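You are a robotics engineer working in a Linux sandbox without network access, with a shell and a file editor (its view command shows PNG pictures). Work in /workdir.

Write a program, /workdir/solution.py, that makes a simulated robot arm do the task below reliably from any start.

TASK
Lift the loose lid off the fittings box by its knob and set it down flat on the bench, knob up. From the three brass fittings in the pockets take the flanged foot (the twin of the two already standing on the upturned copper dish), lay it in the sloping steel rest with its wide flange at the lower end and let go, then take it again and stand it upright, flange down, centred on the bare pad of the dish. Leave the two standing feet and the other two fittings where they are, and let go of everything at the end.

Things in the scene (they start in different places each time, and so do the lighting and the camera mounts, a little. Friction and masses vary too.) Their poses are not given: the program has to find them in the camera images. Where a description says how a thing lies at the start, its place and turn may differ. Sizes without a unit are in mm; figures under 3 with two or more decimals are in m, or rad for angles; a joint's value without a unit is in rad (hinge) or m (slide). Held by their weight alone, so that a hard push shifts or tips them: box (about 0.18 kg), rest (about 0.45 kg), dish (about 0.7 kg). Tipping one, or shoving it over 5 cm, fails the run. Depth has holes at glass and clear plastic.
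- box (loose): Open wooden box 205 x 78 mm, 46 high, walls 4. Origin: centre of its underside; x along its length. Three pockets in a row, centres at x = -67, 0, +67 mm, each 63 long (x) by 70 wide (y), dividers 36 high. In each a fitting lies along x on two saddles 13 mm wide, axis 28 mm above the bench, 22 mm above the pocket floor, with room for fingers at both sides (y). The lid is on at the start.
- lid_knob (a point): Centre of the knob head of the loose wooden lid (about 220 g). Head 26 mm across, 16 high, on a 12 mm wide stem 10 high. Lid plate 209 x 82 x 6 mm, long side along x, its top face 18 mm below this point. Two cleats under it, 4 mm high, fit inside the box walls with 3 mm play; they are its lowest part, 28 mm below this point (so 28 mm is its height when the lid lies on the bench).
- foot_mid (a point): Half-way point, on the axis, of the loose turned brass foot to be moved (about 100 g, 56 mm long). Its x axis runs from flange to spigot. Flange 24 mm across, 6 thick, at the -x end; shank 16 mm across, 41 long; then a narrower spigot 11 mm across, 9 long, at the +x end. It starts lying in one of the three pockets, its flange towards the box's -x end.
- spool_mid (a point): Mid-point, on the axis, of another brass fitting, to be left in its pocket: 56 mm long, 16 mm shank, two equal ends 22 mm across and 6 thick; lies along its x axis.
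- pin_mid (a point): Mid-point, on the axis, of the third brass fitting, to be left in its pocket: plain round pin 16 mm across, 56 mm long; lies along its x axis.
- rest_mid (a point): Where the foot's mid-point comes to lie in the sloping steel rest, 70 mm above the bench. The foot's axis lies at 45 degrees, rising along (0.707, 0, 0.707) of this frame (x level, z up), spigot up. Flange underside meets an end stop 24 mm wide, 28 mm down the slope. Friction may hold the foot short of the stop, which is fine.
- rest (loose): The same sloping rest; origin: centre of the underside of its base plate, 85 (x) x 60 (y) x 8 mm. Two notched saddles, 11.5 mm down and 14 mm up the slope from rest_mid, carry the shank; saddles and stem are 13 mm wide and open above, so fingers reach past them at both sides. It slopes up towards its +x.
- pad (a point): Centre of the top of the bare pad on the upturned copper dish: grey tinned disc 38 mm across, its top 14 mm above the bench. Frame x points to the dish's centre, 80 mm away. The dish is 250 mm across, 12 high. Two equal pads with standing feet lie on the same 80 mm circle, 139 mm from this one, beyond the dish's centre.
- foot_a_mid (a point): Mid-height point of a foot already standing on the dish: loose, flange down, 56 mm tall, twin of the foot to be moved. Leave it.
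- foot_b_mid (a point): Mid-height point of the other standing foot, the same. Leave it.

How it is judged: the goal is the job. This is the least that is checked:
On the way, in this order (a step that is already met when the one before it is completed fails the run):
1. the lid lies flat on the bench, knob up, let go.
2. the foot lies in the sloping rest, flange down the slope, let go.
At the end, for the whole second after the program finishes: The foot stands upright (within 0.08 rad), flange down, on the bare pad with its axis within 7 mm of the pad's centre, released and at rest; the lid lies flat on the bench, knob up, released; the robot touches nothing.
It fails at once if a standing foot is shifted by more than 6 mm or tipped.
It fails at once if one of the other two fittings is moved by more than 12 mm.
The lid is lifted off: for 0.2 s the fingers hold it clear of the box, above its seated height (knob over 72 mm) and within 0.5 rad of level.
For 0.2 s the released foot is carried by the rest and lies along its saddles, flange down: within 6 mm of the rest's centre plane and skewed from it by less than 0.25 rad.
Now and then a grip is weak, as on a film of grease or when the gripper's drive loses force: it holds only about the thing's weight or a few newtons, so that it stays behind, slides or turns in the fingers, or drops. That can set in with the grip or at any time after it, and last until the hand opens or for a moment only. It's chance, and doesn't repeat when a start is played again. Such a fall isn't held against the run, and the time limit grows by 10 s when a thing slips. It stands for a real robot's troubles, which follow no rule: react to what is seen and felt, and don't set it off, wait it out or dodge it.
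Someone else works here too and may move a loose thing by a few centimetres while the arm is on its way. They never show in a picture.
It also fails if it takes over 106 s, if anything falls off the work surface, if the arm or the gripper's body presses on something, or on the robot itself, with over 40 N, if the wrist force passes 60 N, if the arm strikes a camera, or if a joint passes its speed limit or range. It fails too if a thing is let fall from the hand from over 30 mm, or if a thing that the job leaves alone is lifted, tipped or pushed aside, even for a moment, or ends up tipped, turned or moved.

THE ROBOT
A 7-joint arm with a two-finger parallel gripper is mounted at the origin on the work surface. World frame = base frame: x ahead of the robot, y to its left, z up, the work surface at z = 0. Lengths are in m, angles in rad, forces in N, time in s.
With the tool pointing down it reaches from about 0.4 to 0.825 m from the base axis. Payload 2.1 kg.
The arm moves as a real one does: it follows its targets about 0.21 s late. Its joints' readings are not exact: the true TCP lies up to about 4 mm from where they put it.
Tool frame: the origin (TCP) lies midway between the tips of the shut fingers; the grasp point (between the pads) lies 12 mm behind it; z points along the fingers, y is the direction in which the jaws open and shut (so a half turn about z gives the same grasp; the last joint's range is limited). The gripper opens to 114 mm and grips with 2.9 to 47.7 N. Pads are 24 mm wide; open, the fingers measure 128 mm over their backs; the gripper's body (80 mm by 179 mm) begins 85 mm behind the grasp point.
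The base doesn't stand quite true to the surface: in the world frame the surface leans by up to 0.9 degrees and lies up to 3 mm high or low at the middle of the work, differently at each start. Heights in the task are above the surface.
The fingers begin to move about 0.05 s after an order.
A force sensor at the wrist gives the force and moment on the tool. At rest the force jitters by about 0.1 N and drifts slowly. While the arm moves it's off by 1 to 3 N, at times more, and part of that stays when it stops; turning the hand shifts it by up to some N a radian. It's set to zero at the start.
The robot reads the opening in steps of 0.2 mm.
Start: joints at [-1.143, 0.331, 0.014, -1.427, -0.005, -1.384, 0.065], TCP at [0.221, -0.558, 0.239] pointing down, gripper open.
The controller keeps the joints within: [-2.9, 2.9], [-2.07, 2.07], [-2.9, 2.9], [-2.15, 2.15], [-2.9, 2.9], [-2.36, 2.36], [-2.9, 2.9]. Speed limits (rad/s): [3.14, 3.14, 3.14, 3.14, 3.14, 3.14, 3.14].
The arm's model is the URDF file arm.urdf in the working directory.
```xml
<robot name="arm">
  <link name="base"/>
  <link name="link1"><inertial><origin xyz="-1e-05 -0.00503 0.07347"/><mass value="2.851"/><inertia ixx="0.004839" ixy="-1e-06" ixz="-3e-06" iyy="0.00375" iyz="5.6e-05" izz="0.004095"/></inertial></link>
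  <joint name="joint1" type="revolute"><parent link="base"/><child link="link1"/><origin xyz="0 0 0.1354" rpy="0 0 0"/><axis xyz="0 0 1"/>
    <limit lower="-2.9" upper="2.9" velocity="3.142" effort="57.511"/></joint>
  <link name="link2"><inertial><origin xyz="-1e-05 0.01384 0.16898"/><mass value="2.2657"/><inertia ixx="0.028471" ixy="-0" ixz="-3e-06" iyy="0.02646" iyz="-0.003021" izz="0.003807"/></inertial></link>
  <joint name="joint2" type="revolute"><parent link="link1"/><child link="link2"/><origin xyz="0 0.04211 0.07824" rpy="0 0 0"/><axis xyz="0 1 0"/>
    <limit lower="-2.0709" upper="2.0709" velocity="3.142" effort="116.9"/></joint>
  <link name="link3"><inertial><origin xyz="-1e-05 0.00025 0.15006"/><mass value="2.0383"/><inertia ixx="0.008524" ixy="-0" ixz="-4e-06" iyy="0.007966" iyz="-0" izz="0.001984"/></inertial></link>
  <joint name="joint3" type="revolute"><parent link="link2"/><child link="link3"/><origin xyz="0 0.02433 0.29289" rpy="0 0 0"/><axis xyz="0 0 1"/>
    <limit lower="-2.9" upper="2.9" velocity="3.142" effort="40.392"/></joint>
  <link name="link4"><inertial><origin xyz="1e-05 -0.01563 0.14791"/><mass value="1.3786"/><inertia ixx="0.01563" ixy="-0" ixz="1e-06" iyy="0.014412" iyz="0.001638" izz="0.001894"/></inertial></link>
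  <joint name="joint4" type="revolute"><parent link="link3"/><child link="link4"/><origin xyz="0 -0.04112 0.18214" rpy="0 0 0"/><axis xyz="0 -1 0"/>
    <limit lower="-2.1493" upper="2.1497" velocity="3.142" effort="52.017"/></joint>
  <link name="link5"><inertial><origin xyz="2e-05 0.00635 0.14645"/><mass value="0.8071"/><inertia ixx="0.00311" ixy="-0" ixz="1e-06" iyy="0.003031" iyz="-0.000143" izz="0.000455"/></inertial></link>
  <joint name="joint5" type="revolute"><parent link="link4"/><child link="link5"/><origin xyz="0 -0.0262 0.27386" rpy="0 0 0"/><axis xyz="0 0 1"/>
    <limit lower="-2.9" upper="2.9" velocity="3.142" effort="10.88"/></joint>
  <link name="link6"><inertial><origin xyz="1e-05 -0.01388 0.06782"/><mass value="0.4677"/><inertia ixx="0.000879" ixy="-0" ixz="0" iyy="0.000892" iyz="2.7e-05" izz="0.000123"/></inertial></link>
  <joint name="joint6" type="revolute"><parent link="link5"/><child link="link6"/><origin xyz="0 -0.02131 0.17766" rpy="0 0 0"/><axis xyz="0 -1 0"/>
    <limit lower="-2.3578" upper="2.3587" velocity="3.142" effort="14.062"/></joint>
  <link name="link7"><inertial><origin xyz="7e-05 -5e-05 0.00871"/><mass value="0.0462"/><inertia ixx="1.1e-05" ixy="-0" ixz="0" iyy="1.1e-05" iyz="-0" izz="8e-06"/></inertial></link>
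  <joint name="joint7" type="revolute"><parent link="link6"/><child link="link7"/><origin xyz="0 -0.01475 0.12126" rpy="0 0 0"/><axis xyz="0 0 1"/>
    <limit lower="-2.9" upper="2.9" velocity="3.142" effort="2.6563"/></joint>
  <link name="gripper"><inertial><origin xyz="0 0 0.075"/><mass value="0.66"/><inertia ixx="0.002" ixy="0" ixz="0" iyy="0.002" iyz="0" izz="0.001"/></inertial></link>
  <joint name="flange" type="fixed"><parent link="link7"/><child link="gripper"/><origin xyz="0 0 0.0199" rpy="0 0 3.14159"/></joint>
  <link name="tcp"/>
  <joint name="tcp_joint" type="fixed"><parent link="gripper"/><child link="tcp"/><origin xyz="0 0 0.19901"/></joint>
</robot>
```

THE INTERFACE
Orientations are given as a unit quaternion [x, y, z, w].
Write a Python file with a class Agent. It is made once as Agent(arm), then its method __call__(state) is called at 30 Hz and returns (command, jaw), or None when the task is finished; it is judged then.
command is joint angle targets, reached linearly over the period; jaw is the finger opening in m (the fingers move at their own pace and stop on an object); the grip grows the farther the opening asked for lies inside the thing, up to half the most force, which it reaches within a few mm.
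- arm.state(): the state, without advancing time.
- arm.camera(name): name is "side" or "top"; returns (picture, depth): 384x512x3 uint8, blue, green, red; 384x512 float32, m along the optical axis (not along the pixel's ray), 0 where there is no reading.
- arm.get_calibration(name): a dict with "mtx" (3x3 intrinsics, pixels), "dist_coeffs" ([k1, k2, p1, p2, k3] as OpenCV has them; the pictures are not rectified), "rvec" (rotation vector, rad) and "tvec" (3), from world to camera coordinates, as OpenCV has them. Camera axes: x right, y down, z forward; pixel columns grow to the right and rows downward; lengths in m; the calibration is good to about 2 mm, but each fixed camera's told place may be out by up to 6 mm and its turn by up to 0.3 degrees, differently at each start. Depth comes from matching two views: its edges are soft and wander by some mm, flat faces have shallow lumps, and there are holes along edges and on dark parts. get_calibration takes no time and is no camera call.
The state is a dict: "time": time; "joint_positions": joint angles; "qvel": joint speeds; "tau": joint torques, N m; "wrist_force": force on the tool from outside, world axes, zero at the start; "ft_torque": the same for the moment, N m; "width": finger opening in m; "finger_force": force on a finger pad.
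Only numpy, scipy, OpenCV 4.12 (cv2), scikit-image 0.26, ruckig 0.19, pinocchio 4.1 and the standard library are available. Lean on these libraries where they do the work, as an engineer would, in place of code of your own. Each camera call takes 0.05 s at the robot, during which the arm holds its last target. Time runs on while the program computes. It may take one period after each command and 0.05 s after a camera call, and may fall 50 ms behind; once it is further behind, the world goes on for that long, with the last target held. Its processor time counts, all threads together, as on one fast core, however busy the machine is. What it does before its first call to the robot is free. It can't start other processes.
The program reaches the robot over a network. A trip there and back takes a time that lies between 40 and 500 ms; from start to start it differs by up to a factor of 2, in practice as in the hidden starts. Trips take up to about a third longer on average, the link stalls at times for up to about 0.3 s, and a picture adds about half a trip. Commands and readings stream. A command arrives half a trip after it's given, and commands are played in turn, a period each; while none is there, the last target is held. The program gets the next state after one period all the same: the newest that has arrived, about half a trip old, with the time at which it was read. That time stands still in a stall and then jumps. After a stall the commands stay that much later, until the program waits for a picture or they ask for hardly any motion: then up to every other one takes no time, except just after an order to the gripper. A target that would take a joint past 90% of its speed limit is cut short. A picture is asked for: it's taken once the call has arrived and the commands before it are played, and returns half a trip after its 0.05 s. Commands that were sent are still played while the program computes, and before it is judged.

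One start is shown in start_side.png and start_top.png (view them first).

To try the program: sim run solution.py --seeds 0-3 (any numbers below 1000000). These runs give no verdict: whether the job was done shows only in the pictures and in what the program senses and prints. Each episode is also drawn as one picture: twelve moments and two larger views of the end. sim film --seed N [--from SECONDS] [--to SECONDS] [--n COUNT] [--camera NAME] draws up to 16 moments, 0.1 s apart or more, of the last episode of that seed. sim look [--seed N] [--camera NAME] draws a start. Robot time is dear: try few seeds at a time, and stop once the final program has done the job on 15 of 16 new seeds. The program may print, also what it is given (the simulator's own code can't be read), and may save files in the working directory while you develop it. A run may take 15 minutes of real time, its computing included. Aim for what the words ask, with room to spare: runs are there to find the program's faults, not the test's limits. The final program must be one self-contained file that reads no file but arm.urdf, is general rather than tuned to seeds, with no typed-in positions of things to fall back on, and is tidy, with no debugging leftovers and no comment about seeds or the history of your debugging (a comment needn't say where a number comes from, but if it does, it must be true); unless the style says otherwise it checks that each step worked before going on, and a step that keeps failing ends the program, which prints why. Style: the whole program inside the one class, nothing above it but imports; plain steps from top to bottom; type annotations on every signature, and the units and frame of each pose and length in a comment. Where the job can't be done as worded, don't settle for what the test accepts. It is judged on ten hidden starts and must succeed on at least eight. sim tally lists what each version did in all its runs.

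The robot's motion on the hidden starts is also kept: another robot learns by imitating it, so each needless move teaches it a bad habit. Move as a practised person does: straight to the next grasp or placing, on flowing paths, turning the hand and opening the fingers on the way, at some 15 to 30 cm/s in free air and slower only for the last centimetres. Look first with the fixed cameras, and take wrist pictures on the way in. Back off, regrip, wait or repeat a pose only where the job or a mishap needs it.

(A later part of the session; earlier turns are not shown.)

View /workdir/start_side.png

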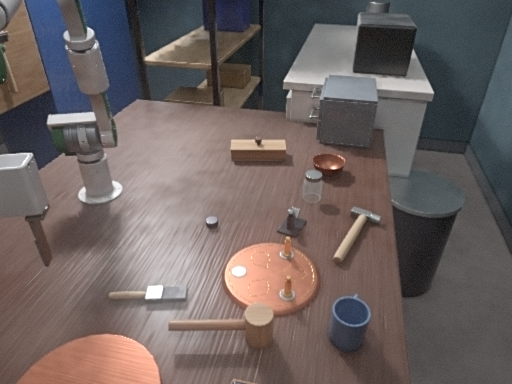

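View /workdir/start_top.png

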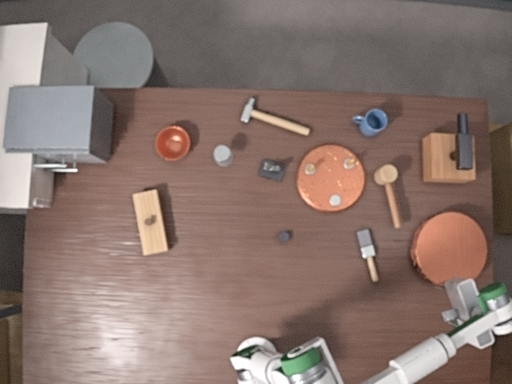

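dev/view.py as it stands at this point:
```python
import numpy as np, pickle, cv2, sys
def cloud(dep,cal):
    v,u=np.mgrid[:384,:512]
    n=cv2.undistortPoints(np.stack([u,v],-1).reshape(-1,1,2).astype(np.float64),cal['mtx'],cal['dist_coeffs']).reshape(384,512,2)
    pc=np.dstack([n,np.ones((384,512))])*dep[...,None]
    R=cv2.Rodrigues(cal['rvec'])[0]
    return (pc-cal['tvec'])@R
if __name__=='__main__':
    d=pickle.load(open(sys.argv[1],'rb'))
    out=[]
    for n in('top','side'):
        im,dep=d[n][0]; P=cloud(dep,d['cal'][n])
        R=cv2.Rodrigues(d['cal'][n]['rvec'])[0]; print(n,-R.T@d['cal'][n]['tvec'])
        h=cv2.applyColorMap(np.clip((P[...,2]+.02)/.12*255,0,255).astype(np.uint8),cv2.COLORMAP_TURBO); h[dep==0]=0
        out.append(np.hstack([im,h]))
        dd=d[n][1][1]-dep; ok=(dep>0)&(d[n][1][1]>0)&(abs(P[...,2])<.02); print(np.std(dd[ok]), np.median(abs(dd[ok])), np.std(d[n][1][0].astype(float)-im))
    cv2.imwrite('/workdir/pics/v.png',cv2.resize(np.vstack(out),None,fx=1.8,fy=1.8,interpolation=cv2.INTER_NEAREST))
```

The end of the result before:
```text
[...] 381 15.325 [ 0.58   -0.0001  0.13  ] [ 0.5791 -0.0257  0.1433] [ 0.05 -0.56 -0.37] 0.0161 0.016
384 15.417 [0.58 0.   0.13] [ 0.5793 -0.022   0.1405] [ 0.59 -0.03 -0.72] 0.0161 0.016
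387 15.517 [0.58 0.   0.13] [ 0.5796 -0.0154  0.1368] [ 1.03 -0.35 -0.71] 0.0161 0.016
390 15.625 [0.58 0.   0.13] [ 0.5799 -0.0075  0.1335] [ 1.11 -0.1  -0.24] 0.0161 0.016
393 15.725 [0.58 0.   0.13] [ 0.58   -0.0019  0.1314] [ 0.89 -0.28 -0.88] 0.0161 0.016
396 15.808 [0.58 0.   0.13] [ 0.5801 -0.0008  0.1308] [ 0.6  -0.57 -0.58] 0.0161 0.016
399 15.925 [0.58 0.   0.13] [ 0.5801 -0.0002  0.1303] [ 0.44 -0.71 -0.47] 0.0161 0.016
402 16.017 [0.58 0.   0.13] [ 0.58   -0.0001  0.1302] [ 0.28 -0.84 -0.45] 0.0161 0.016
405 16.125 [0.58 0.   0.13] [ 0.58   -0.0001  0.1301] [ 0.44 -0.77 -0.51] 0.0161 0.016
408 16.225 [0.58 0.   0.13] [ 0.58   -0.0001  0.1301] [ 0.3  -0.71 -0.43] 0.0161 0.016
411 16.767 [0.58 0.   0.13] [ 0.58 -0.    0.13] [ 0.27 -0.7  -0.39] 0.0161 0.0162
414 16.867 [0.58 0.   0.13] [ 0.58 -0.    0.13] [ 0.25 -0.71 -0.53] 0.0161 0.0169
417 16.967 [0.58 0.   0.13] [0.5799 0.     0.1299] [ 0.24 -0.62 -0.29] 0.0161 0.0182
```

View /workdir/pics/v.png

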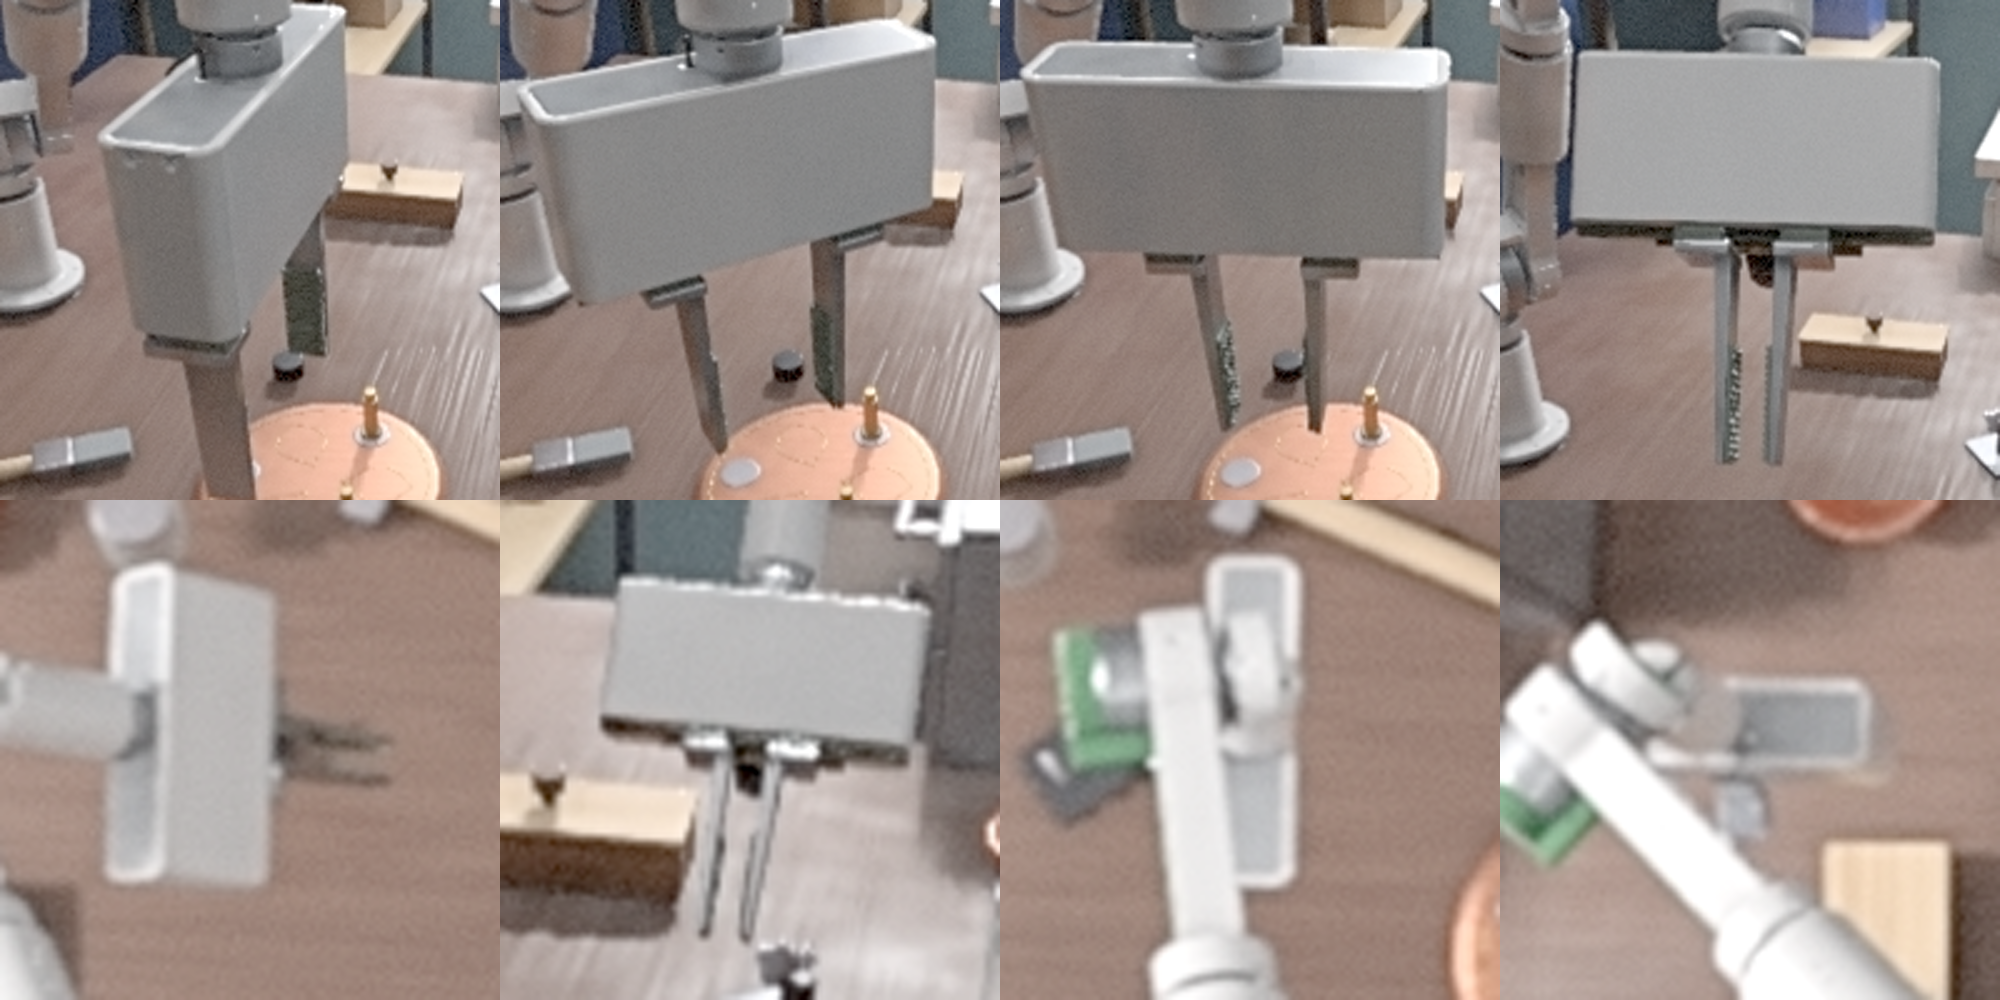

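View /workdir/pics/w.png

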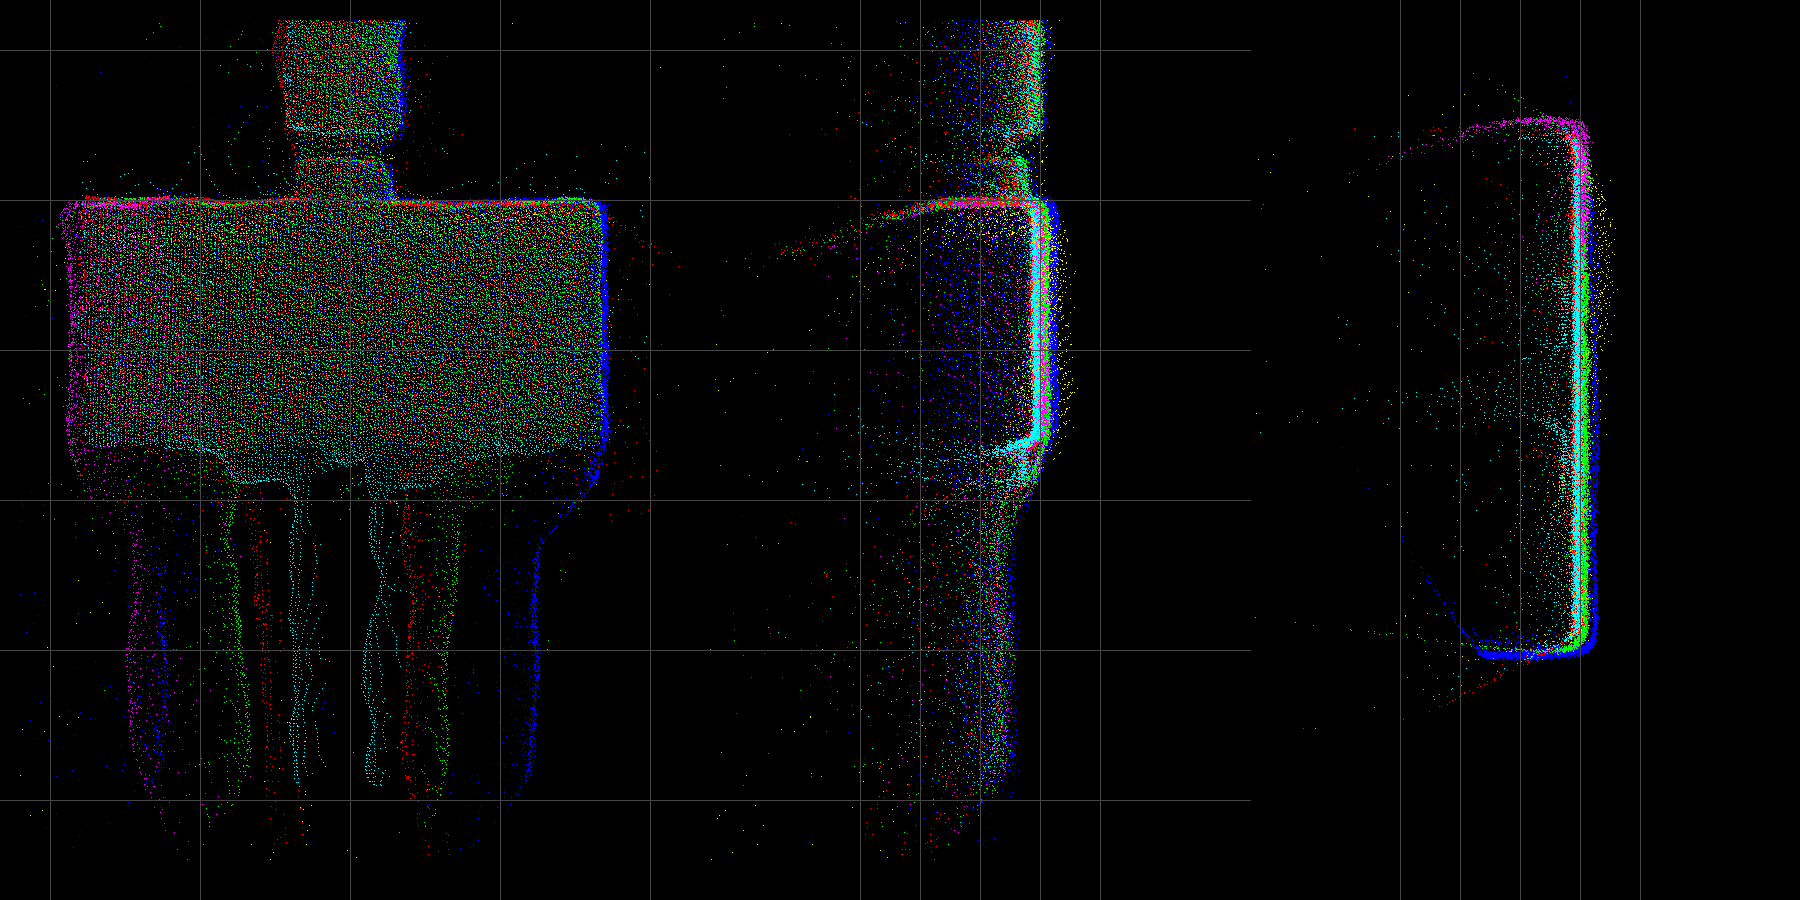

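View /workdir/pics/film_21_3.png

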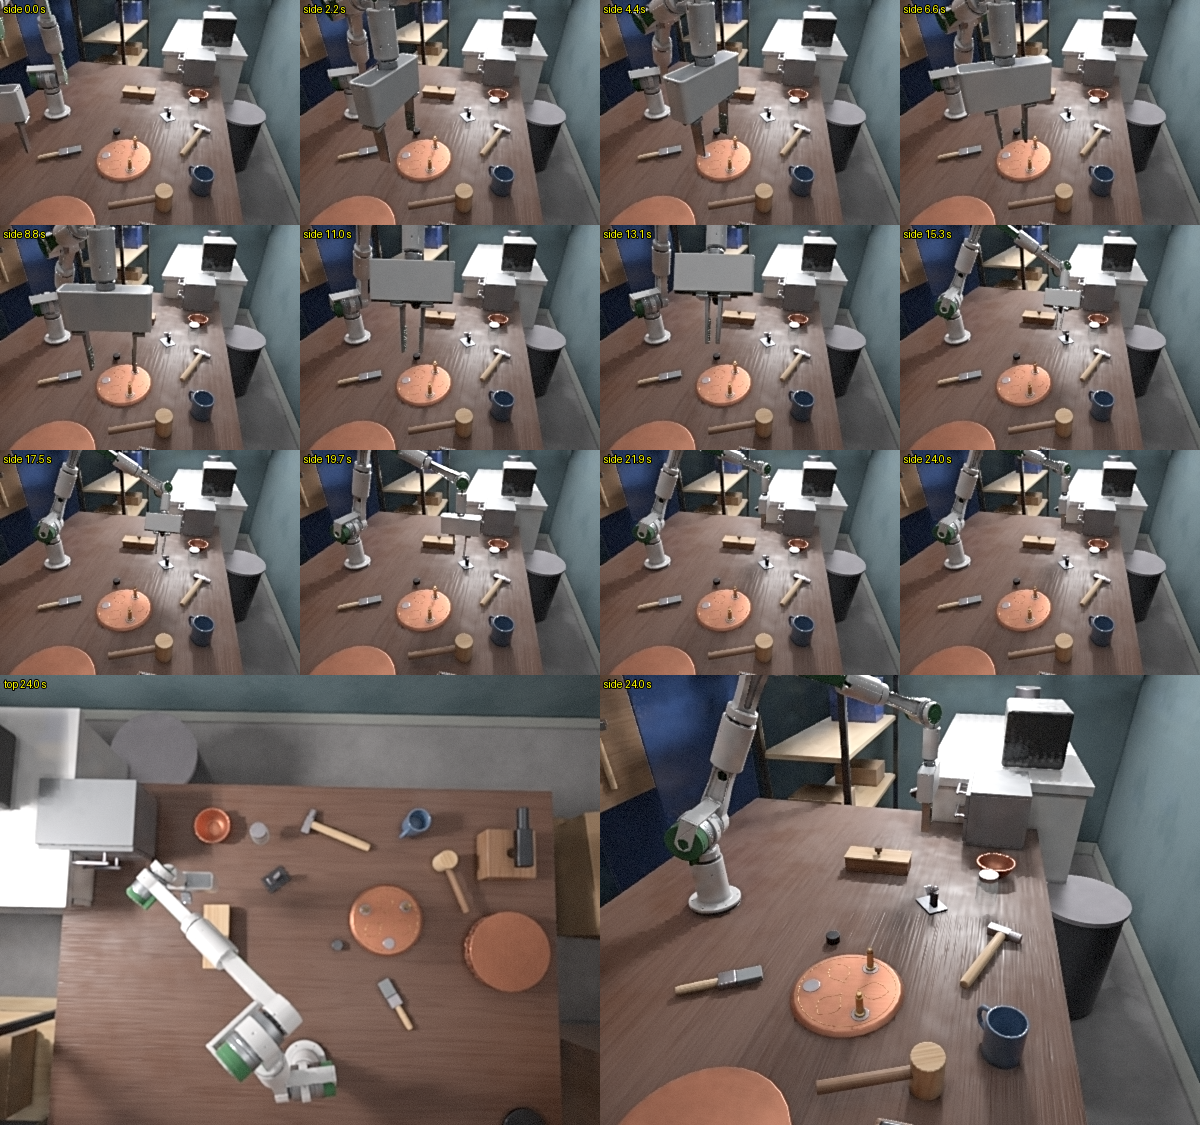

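```bash
cd /workdir; cat > dev/t.py <<'E'
import pickle,cv2,numpy as np,sys
sys.path.insert(0,'dev')
from view import cloud
np.set_printoptions(precision=2,suppress=True,linewidth=200)
out={'top':[],'side':[]}
for i in range(20):
    d=pickle.load(open(f'data/s{i}.pkl','rb')); r=[]
    for n in out:
        P=cloud(d[n][0][1],d['cal'][n]); ok=(d[n][0][1]>0)&(abs(P[...,2])<.03)&(P[...,0]>.2)&(P[...,0]<.85)&(abs(P[...,1])<.55)
        Q=P[ok]; A=np.c_[Q[:,0]-.55,Q[:,1],np.ones(len(Q))]; k=np.ones(len(Q),bool)
        for t in(.012,.008,.006,.006,.006):
            c=np.linalg.lstsq(A[k],Q[k,2],rcond=None)[0]; k=abs(Q[:,2]-A@c)<t
        res=P[...,2]-((P[...,0]-.55)*c[0]+P[...,1]*c[1]+c[2]); res[(abs(res)>.012)|(d[n][0][1]==0)]=0
        out[n].append(res); r+=[c[0]*57.3,c[1]*57.3,c[2]*1000,d['cal'][n]['mtx'][0,0],d['cal'][n]['dist_coeffs'][0]]
    print(i,np.array(r))
f=lambda r:cv2.applyColorMap(np.clip(128+cv2.GaussianBlur(r,(0,0),4)*1000*30,0,255).astype(np.uint8),cv2.COLORMAP_TURBO)
cv2.imwrite('pics/v.png',np.vstack([np.hstack([f(np.median(out[n],0))]+[f(x) for x in out[n][:3]]) for n in out]))
E
python dev/t.py
```

View /workdir/pics/v.png

```text
0 [ -0.01   0.52  10.34 432.54  -0.15  -0.31   0.56  -0.01 386.82  -0.02]
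1 [ -0.72   0.09   5.98 432.54  -0.15  -0.81  -0.16  -6.   386.82  -0.02]
2 [  0.42   0.56   4.81 432.54  -0.15   0.4    0.58  -2.96 386.82  -0.02]
3 [  0.81  -0.01  -8.31 432.54  -0.15   0.87  -0.14  -7.8  386.82  -0.02]
4 [ -0.46  -0.11  -5.08 432.54  -0.15  -0.71  -0.16   2.78 386.82  -0.02]
5 [ -0.06   0.74  -6.26 432.54  -0.15   0.14   0.86   4.45 386.82  -0.02]
6 [ -0.57  -0.03   1.51 432.54  -0.15  -0.39  -0.01   3.48 386.82  -0.02]
7 [  0.69   0.61  -1.46 432.54  -0.15   0.32   0.68   1.98 386.82  -0.02]
8 [ -0.21  -0.29   0.75 432.54  -0.15  -0.38  -0.33  -0.69 386.82  -0.02]
9 [ -0.37  -0.4   -4.74 432.54  -0.15  -0.7   -0.07  -5.92 386.82  -0.02]
10 [ -0.6    0.49   0.8  432.54  -0.15  -0.75   0.5    4.36 386.82  -0.02]
11 [  0.09  -0.36   0.81 432.54  -0.15   0.3   -0.29   3.54 386.82  -0.02]
12 [  0.92  -0.37   4.91 432.54  -0.15   0.63  -0.49   2.47 386.82  -0.02]
13 [ -0.09   0.34   5.17 432.54  -0.15  -0.75   0.19   0.76 386.82  -0.02]
14 [  0.45  -0.41  -0.27 432.54  -0.15   0.46  -0.42  -2.65 386.82  -0.02]
15 [  0.13   0.72  -4.39 432.54  -0.15   0.06   0.53  -4.08 386.82  -0.02]
16 [  0.06  -0.71   3.44 432.54  -0.15   0.15  -0.43   0.68 386.82  -0.02]
17 [  0.18   0.66  -9.46 432.54  -0.15   0.18   0.45  -4.37 386.82  -0.02]
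18 [  0.89   0.27  -2.22 432.54  -0.15   0.73   0.28   3.94 386.82  -0.02]
19 [  0.69   0.47 -12.67 432.54  -0.15   0.47   0.37  -2.97 386.82  -0.02]
```

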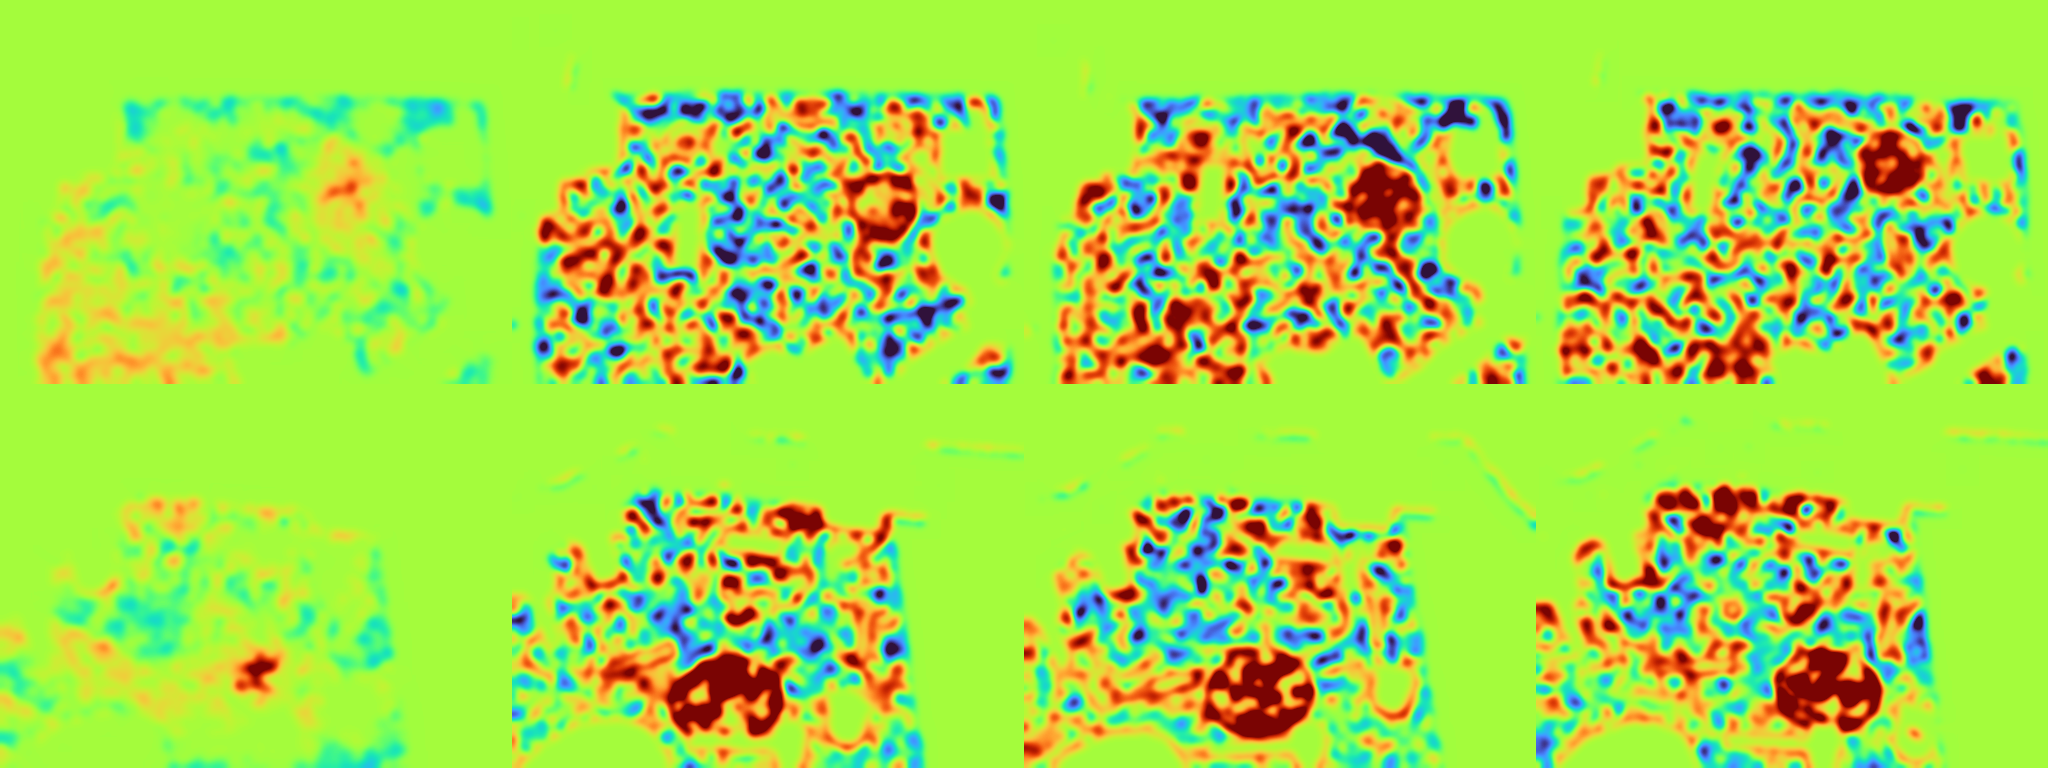

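```bash
cd /workdir; cat > dev/per.py <<'E'
import numpy as np, cv2, pickle, itertools, time
from scipy.spatial.transform import Rotation
class Per:
    def __init__(s, cal):
        s.cams={}
        for n,c in cal.items():
            K=c['mtx']; v,u=np.mgrid[:384,:512]
            T=np.eye(4); T[:3,:3]=cv2.Rodrigues(c['rvec'])[0]; T[:3,3]=c['tvec']
            s.cams[n]=dict(K=K,pose=np.linalg.inv(T),maps=cv2.initUndistortRectifyMap(K,c['dist_coeffs'],None,K,(512,384),cv2.CV_32FC1),
              rays=(np.dstack([u,v,np.ones_like(u)])@np.linalg.inv(K).T).astype(np.float32))
    def load(s,n,pic):
        c=s.cams[n]; c['bgr']=cv2.remap(pic[0],*c['maps'],cv2.INTER_CUBIC); c['depth']=cv2.remap(pic[1],*c['maps'],cv2.INTER_NEAREST)
        c['lab']=cv2.cvtColor(c['bgr'].astype(np.float32)/255,cv2.COLOR_BGR2Lab)
    def cloud(s,n):
        c=s.cams[n]; P=cv2.transform(c['rays']*c['depth'][...,None],c['pose'][:3]); P[c['depth']==0]=np.nan; return P
    def level(s,n):
        P=s.cloud(n); mid=np.array([.55,0,0]); 
        with np.errstate(invalid='ignore'):
            area=(abs(P[...,2])<.035)&(abs(P[...,0]-.52)<.34)&(abs(P[...,1])<.6)
        A=np.dstack([P[...,0]-.55,P[...,1],np.ones(area.shape)]); keep=area
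        for lim in (.012,.006,.004,.004):
            a=A[keep][::5]; co=np.linalg.lstsq(a,P[keep][::5,2],rcond=None)[0]
            res=np.nan_to_num(P[...,2]-A@co).clip(-.02,.02).astype(np.float32)
            high=cv2.blur(res,(9,9))>lim*1.3
            keep=area&(cv2.dilate(high.astype(np.uint8),np.ones((7,7)))==0)&(abs(res)<.015)
        nrm=np.array([-co[0],-co[1],1]); R=Rotation.align_vectors([[0,0,1]],[nrm/np.linalg.norm(nrm)])[0].as_matrix()
        L=np.eye(4); L[:3,:3]=R; L[:3,3]=mid-R@(mid+[0,0,co[2]]); s.cams[n]['pose']=L@s.cams[n]['pose']; return L
    def project(s,n,P):
        c=s.cams[n]; p=(P-c['pose'][:3,3])@c['pose'][:3,:3]@c['K'].T; return p[...,:2]/p[...,2:],p[...,2]
    @staticmethod
    def frame(p):
        T=np.eye(4); T[:3,3]=p[:3]; cy,sy,cp,sp=np.cos(p[3]),np.sin(p[3]),np.cos(p[4]),np.sin(p[4])
        T[:3,:3]=[[cy*cp,-sy,cy*sp],[sy*cp,cy,sy*sp],[-sp,0,cp]]; return T
    def place(s,p,P):
        T=s.frame(p); return P@T[:3,:3].T+T[:3,3]
    @staticmethod
    def block(x,y,z): return np.array(list(itertools.product(x,y,z)),float)/1000
    @staticmethod
    def ring(r,z,n=24):
        a=np.arange(n)*2*np.pi/n; return np.vstack([np.c_[r*np.cos(a),r*np.sin(a),np.full(n,h)] for h in z])/1000
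    def outline(s,n,shapes,p,covers=(),slack=.03):
        pts=[];nrm=[];hulls=[cv2.convexHull(s.project(n,c)[0].astype(np.float32))[:,0] for c in covers]; ids=[]
        for j,V in enumerate(shapes):
            uv=s.project(n,s.place(p,V))[0]; idx=cv2.convexHull(uv.astype(np.float32),returnPoints=False)[:,0]; idx=np.r_[idx,idx[0]]
            seg=np.diff(uv[idx],axis=0); ln=np.linalg.norm(seg,axis=1); arc=np.r_[0,np.cumsum(ln)]
            at=np.linspace(0,arc[-1],int(arc[-1]/1.5)+2)[:-1]+.01; k=np.searchsorted(arc,at)-1; f=((at-arc[k])/ln[k])[:,None]
            Q=V[idx[k]]*(1-f)+V[idx[k+1]]*f; q=uv[idx[k]]+seg[k]*f; N=np.c_[seg[k,1],-seg[k,0]]/ln[k,None]
            ok=np.ones(len(q),bool)
            for h in hulls: ok&=np.array([cv2.pointPolygonTest(h,tuple(x),True)<-1.5 for x in q.tolist()])
            hulls.append(uv[idx[:-1]].astype(np.float32)); pts.append(Q[ok]); nrm.append(N[ok])
        Q=np.vstack(pts);N=np.vstack(nrm); uv,z=s.project(n,s.place(p,Q))
        d=cv2.remap(s.cams[n]['depth'],uv[None].astype(np.float32),None,cv2.INTER_NEAREST)[0]
        ok=(d==0)|(d>z-slack)
        return Q[ok],N[ok]
    def strength(s,n,uv,N,offs,gain):
        T=np.c_[-N[:,1],N[:,0]]; at=uv[:,None]+N[:,None]*offs[None,:,None]; lab=s.cams[n]['lab']; g=0
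        for t in(-1.2,0,1.2):
            for sg in(-1,1): g=g+sg*cv2.remap(lab,(at+(t*T+sg*.6*N)[:,None]).astype(np.float32),None,cv2.INTER_CUBIC)
        return np.linalg.norm(g*gain,axis=2)/3.6
    def fit(s,shapes,p,sig,cams,covers=(),gain=(1,2,2),reach=(3,2,1.5,1,1)):
        p0=np.array(p,float); p=p0.copy(); sig=np.array(sig,float); free=np.flatnonzero(sig); s.dbg={}
        for r in reach:
            H=np.diag(1/sig[free]**2); b=H@(p0-p)[free]; sup=[]
            for n in cams:
                Q,N=s.outline(n,shapes,p,covers)
                if len(Q)<4: continue
                uv=s.project(n,s.place(p,Q))[0]
                J=np.stack([((s.project(n,s.place(p+1e-4*np.eye(5)[i],Q))[0]-uv)*N).sum(1)/1e-4 for i in free],1)
                offs=np.arange(-r-.75,r+.8,.25); G=s.strength(n,uv,N,offs,gain)
                peak=(G[:,1:-1]>=G[:,:-2])&(G[:,1:-1]>G[:,2:]); sc=peak*G[:,1:-1]*np.exp(-.5*(offs[1:-1]/r)**2)
                k=sc.argmax(1)+1; i=np.arange(len(k)); a,m,c=G[i,k-1],G[i,k],G[i,k+1]
                e=offs[k]+.125*(a-c)/np.minimum(a-2*m+c,-1e-6); found=sc.max(1)>0; e[~found]=0
                w=found*m**2/(m**2+6**2)/(1+(e/(.5*r))**2)/.7**2
                H=H+J.T@(J*w[:,None]); b=b+J.T@(w*e); s.dbg[n]=(uv,N,e,w); sup.append(found&(m>2.5)&(abs(e)<.8))
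            p[free]+=np.linalg.solve(H,b)
        s.sd=np.sqrt(np.diag(np.linalg.inv(H)))
        return p,np.concatenate(sup).mean() if sup else 0
    def search(s,shapes,p,steps,cams,covers=(),gain=(1,2,2),turns=(0,)):
        best=(-1,p)
        for t in turns:
            q=np.array(p,float); q[3]+=t; score=0; cnt=0
            for n in cams:
                Q,N=s.outline(n,shapes,q,covers,.08)
                if len(Q)<4: continue
                P=s.place(q,Q); uv=s.project(n,P)[0]
                J=np.stack([((s.project(n,P+1e-4*e)[0]-uv)).mean(0)/1e-4 for e in np.eye(3)],1)
                sh=steps@J.T; at=(uv[None]+sh[:,None]).astype(np.float32); lab=s.cams[n]['lab']; N=N.astype(np.float32)
                g=cv2.remap(lab,at+N*.9,None,cv2.INTER_LINEAR)-cv2.remap(lab,at-N*.9,None,cv2.INTER_LINEAR)
                m=cv2.transform(g*g,np.square([gain]).astype(np.float32)); score=score+(m/(m+8**2)).sum(1); cnt+=len(Q)
            k=np.argmax(score)
            if score[k]/cnt>best[0]: q[:3]+=steps[k]; best=(score[k]/cnt,q)
        return best[1]
    @staticmethod
    def grid(r,step,rz=0):
        a=np.arange(-r,r+1e-6,step); return np.array(list(itertools.product(a,a,np.arange(-rz,rz+1e-6,step))))
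    def draw(s,n,r=30,size=300):
        uv,N,e,w=s.dbg[n]; c=np.round((uv.max(0)+uv.min(0))/2); k=size/(2*r+1)
        im=cv2.resize((255*(cv2.getRectSubPix(s.cams[n]['bgr'],(2*r+1,2*r+1),tuple(c))/255.)**.7).astype(np.uint8),(size,size),interpolation=cv2.INTER_CUBIC)
        for x,ww in zip(uv,w): cv2.circle(im,tuple((((x-c+r+.5)*k-.5)*16).astype(int)),16,(0,255,0) if ww>.4 else (0,0,255),-1,cv2.LINE_AA,4)
        return im
    def detect(s):
        P=s.cloud('top'); lab=s.cams['top']['lab']; L,a,b=cv2.split(cv2.GaussianBlur(lab,(0,0),.7)); z=np.nan_to_num(P[...,2]); z=cv2.medianBlur(z,3)
        with np.errstate(invalid='ignore'): area=(np.hypot(P[...,0],P[...,1])<.9)&(P[...,0]>.25)
        area=cv2.morphologyEx(area.astype(np.uint8),cv2.MORPH_CLOSE,np.ones((5,5)))>0
        c=s.cams['top']; rays=c['rays']@c['pose'][:3,:3].T
        def blobs(mask,h,least,opening=3):
            mask=cv2.morphologyEx((mask&area).astype(np.uint8),cv2.MORPH_OPEN,np.ones((opening,opening)))
            n,ids,st,_=cv2.connectedComponentsWithStats(mask,connectivity=4)
            for i in np.flatnonzero(st[1:,4]>least)+1:
                m=ids==i; r=rays[m]; xy=(c['pose'][:3,3]+r*((h-c['pose'][2,3])/r[:,2:]))[:,:2]
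                ctr,(w,l),ang=cv2.minAreaRect((xy*1000).astype(np.float32)); ang=np.radians(ang)
                if w<l: w,l,ang=l,w,ang+np.pi/2
                yield np.array([ctr[0]/1000,ctr[1]/1000,0,ang,0]),np.array([w,l]),m
        lid=min(blobs((z>.03)&(z<.09)&(b>a*1.3)&(b>12),.052,500),key=lambda x:abs(x[1]-(209,82)).sum())
        dish=min(blobs((z<.05)&(np.hypot(a,b)>np.median(np.hypot(a,b)[area])+12),.012,1500,7),key=lambda x:abs(x[1]-250).sum())
        grey=np.hypot(a,b)
        rests=[x for x in blobs((a<.45*np.median(a[area]))&(b<.45*np.median(b[area]))&(z<.09),.008,150)]
        rest=min(rests,key=lambda x:abs(x[1]-(85,60)).sum())
        pads=[x for x in blobs((grey<.4*np.median(grey[dish[2]])),.014,30) if abs(np.linalg.norm(x[0][:2]-dish[0][:2])-.08)<.02]
        pad=max(pads,key=lambda x:x[2].sum())
        s.info=(lid[1],dish[1],rest[1],sorted(round(abs(x[1]-(85,60)).sum()) for x in rests)[:3],[x[2].sum() for x in pads])
        return lid[0],rest[0],pad[0],dish[0]
    def models(s):
        s.lid=[s.ring(13,(62,78)),s.block((-104.5,104.5),(-41,41),(52,))]
        s.rest=[s.block((-30,22),(-8,8),(8,72)),s.block((-42.5,42.5),(-30,30),(8,))]
        s.pad=[s.ring(19,(14,))]
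E
cat > dev/t.py <<'E'
import sys; sys.path.insert(0,'dev')
from per import *
np.set_printoptions(precision=1,suppress=True,linewidth=200)
rows=[];RES=[]
for i in range(20):
    d=pickle.load(open(f'data/s{i}.pkl','rb')); s=Per(d['cal']); s.models(); t=time.process_time()
    for n in s.cams: s.load(n,d[n][0]); s.level(n)
    lid,rest,pad,dish=s.detect(); t1=time.process_time()-t
    A=[];B=[];ims=[];sup=[]
    for sh,p,sig in((s.lid,lid,[.02,.02,0,.2,0]),(s.rest,rest,[.02,.02,0,.2,0]),(s.pad,pad,[.02,.02,0,0,0])):
        cov=[]
        if sh is s.rest: cov=[s.place(p,sh[0])]; sh=sh[1:]
        a,q=s.fit(sh,p,sig,['top'],cov); ims.append(s.draw('top',38 if sh is s.lid else 22,250)); sup.append(q)
        b=s.search(sh,a,s.grid(.024,.002),['side'],cov)
        if cov: cov=[s.place(b,s.rest[0])]
        b,q=s.fit(sh,b,sig,['side'],cov,reach=(1.5,1,1,1)); ims.append(s.draw('side',38 if sh is s.lid else 22,250)); sup.append(q)
        A.append(a);B.append(b)
    A=np.array(A);B=np.array(B); D=(A-B)[:,:2]*1000
    M=np.zeros((6,3)); M[::2,0]=1;M[1::2,1]=1;M[::2,2]=-A[:,1];M[1::2,2]=A[:,0]-.55
    co=np.linalg.lstsq(M,D.ravel(),rcond=None)[0]; r=D.ravel()-M@co; RES.append(np.r_[r,((A-B)[:2,3]-co[2]/1000)*57.3])
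    print(i,co,RES[-1],np.array(sup)*100,s.info,round(t1,2),round(time.process_time()-t,2)); rows.append(np.hstack(ims))
print(np.mean(RES,0).round(2).tolist(),np.std(RES,0).round(2).tolist())
cv2.imwrite('pics/v.png',np.vstack(rows[:7]))
E
OMP_NUM_THREADS=1 python dev/t.py
```

View /workdir/pics/v.png

```text
0 [ 6.7 -2.2 -3.7] [ 0.3 -2.5 -0.5 -0.2  0.2  2.7  0.2  0.8] [ 77.   94.   98.3 100.  100.  100. ] (array([206.8,  87.8]), array([230.6, 227.9]), array([84.5, 59.2]), [1, 5, 10], [np.int64(83)]) 0.14 0.17
1 [-7.8  8.8  3.4] [-0.7 -5.3  0.8  2.5 -0.1  2.7 -0.1  0.7] [ 80.5  93.3  89.3 100.  100.  100. ] (array([196.1,  90.1]), array([234.5, 232.8]), array([84.2, 64.7]), [5, 17, 24], [np.int64(81)]) 0.06 0.09
2 [-1.9 -7.3 -1.7] [ 0.3 -0.5 -0.5 -1.6  0.2  2.1 -0.7 -0.3] [ 65.4  86.1  85.7 100.  100.   96.7] (array([204.8,  93.4]), array([230.5, 222.5]), array([83.1, 55.1]), [7, 22, 23], [np.int64(78)]) 0.06 0.08
3 [ -0.2 -13.5  -1.5] [  3.4 -10.6  -1.1   4.9  -2.2   5.7   1.3  -0.4] [ 28.4  29.1  89.1 100.  100.  100. ] (array([207.7,  78.4]), array([231.8, 224.8]), array([81.5, 58. ]), [6, 6, 18], [np.int64(69)]) 0.06 0.09
4 [ 1.2  3.7 -8.9] [-0.3  0.5 -0.7 -2.9  1.   2.4 -0.1 -1.9] [ 87.1  91.6  90.9  81.4 100.  100. ] (array([212. ,  86.1]), array([232.8, 221. ]), array([86.5, 58.3]), [3, 8, 23], [np.int64(76)]) 0.06 0.09
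5 [ 0.7  4.9 -4.4] [ 0.2  0.4 -0.5  2.5  0.3 -2.9 -0.6  0.1] [ 82.4  97.   83.9  84.2 100.  100. ] (array([206.5,  91.4]), array([233. , 213.3]), array([81.2, 55.2]), [9, 31, 33], [np.int64(69)]) 0.06 0.08
6 [-13.5  -9.6  15.4] [  9.2  -7.7 -13.    2.5   3.9   5.1  -1.1  -0.2] [ 30.4  41.6  28.2  38.3 100.   96.8] (array([209.5,  75. ]), array([240.4, 237.9]), array([71.4, 46.8]), [27, 43], [np.int64(73)]) 0.07 0.09
Traceback (most recent call last):
  File "/workdir/dev/t.py", line 8, in <module>
    lid,rest,pad,dish=s.detect(); t1=time.process_time()-t
                      ~~~~~~~~^^
  File "/workdir/dev/per.py", line 120, in detect
    pad=max(pads,key=lambda x:x[2].sum())
ValueError: max() iterable argument is empty
```

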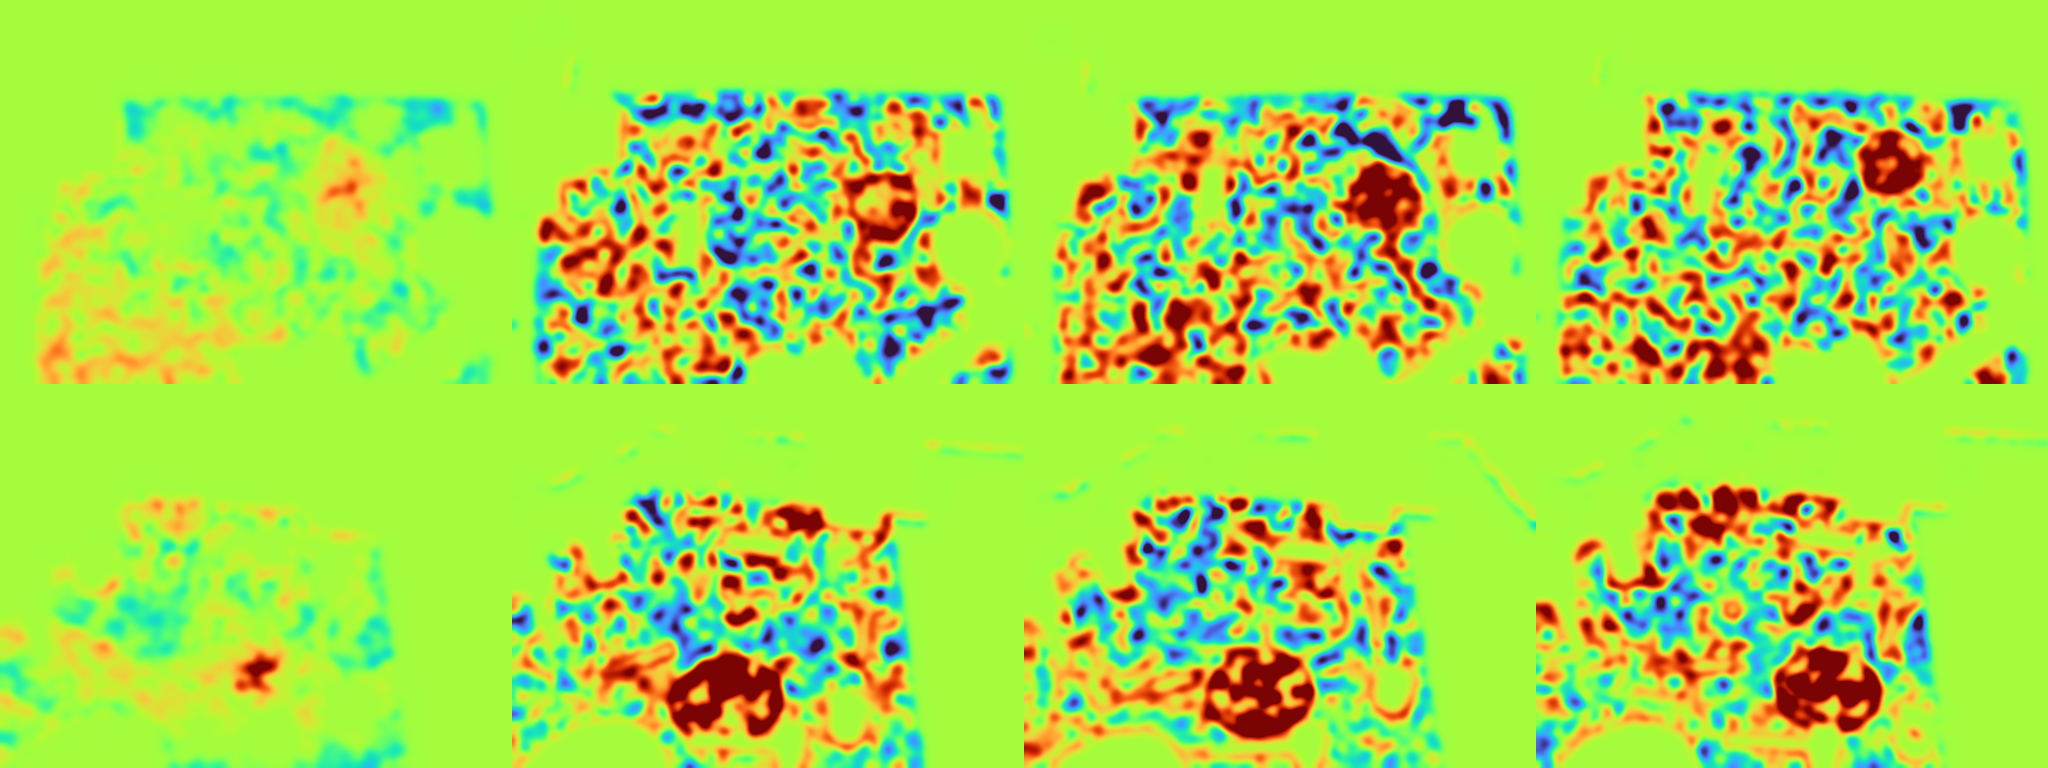

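```bash
cd /workdir; cat > dev/t2.py <<'E'
import sys; sys.path.insert(0,'dev')
from per import *
rows=[]
for i in (3,6,7,8,12,17):
    d=pickle.load(open(f'data/s{i}.pkl','rb')); s=Per(d['cal']); s.models()
    for n in s.cams: s.load(n,d[n][0]); s.level(n)
    lab=s.cams['top']['lab'][90:290,110:420]; bg=s.cams['top']['bgr'][90:290,110:420]; f=bg.astype(float)+5
    cm=lambda x:cv2.applyColorMap(np.clip(x,0,255).astype(np.uint8),cv2.COLORMAP_TURBO)
    z=np.nan_to_num(s.cloud('top')[90:290,110:420,2])
    rows.append(np.hstack([bg,cm(lab[...,0]*2.5),cm(lab[...,1]*6+30),cm(lab[...,2]*6+30),cm(np.log(f[...,2]/f[...,0])*220+40),cm(z*3000+30)]))
cv2.imwrite('pics/v.png',np.vstack(rows))
E
python dev/t2.py
```

View /workdir/pics/v.png

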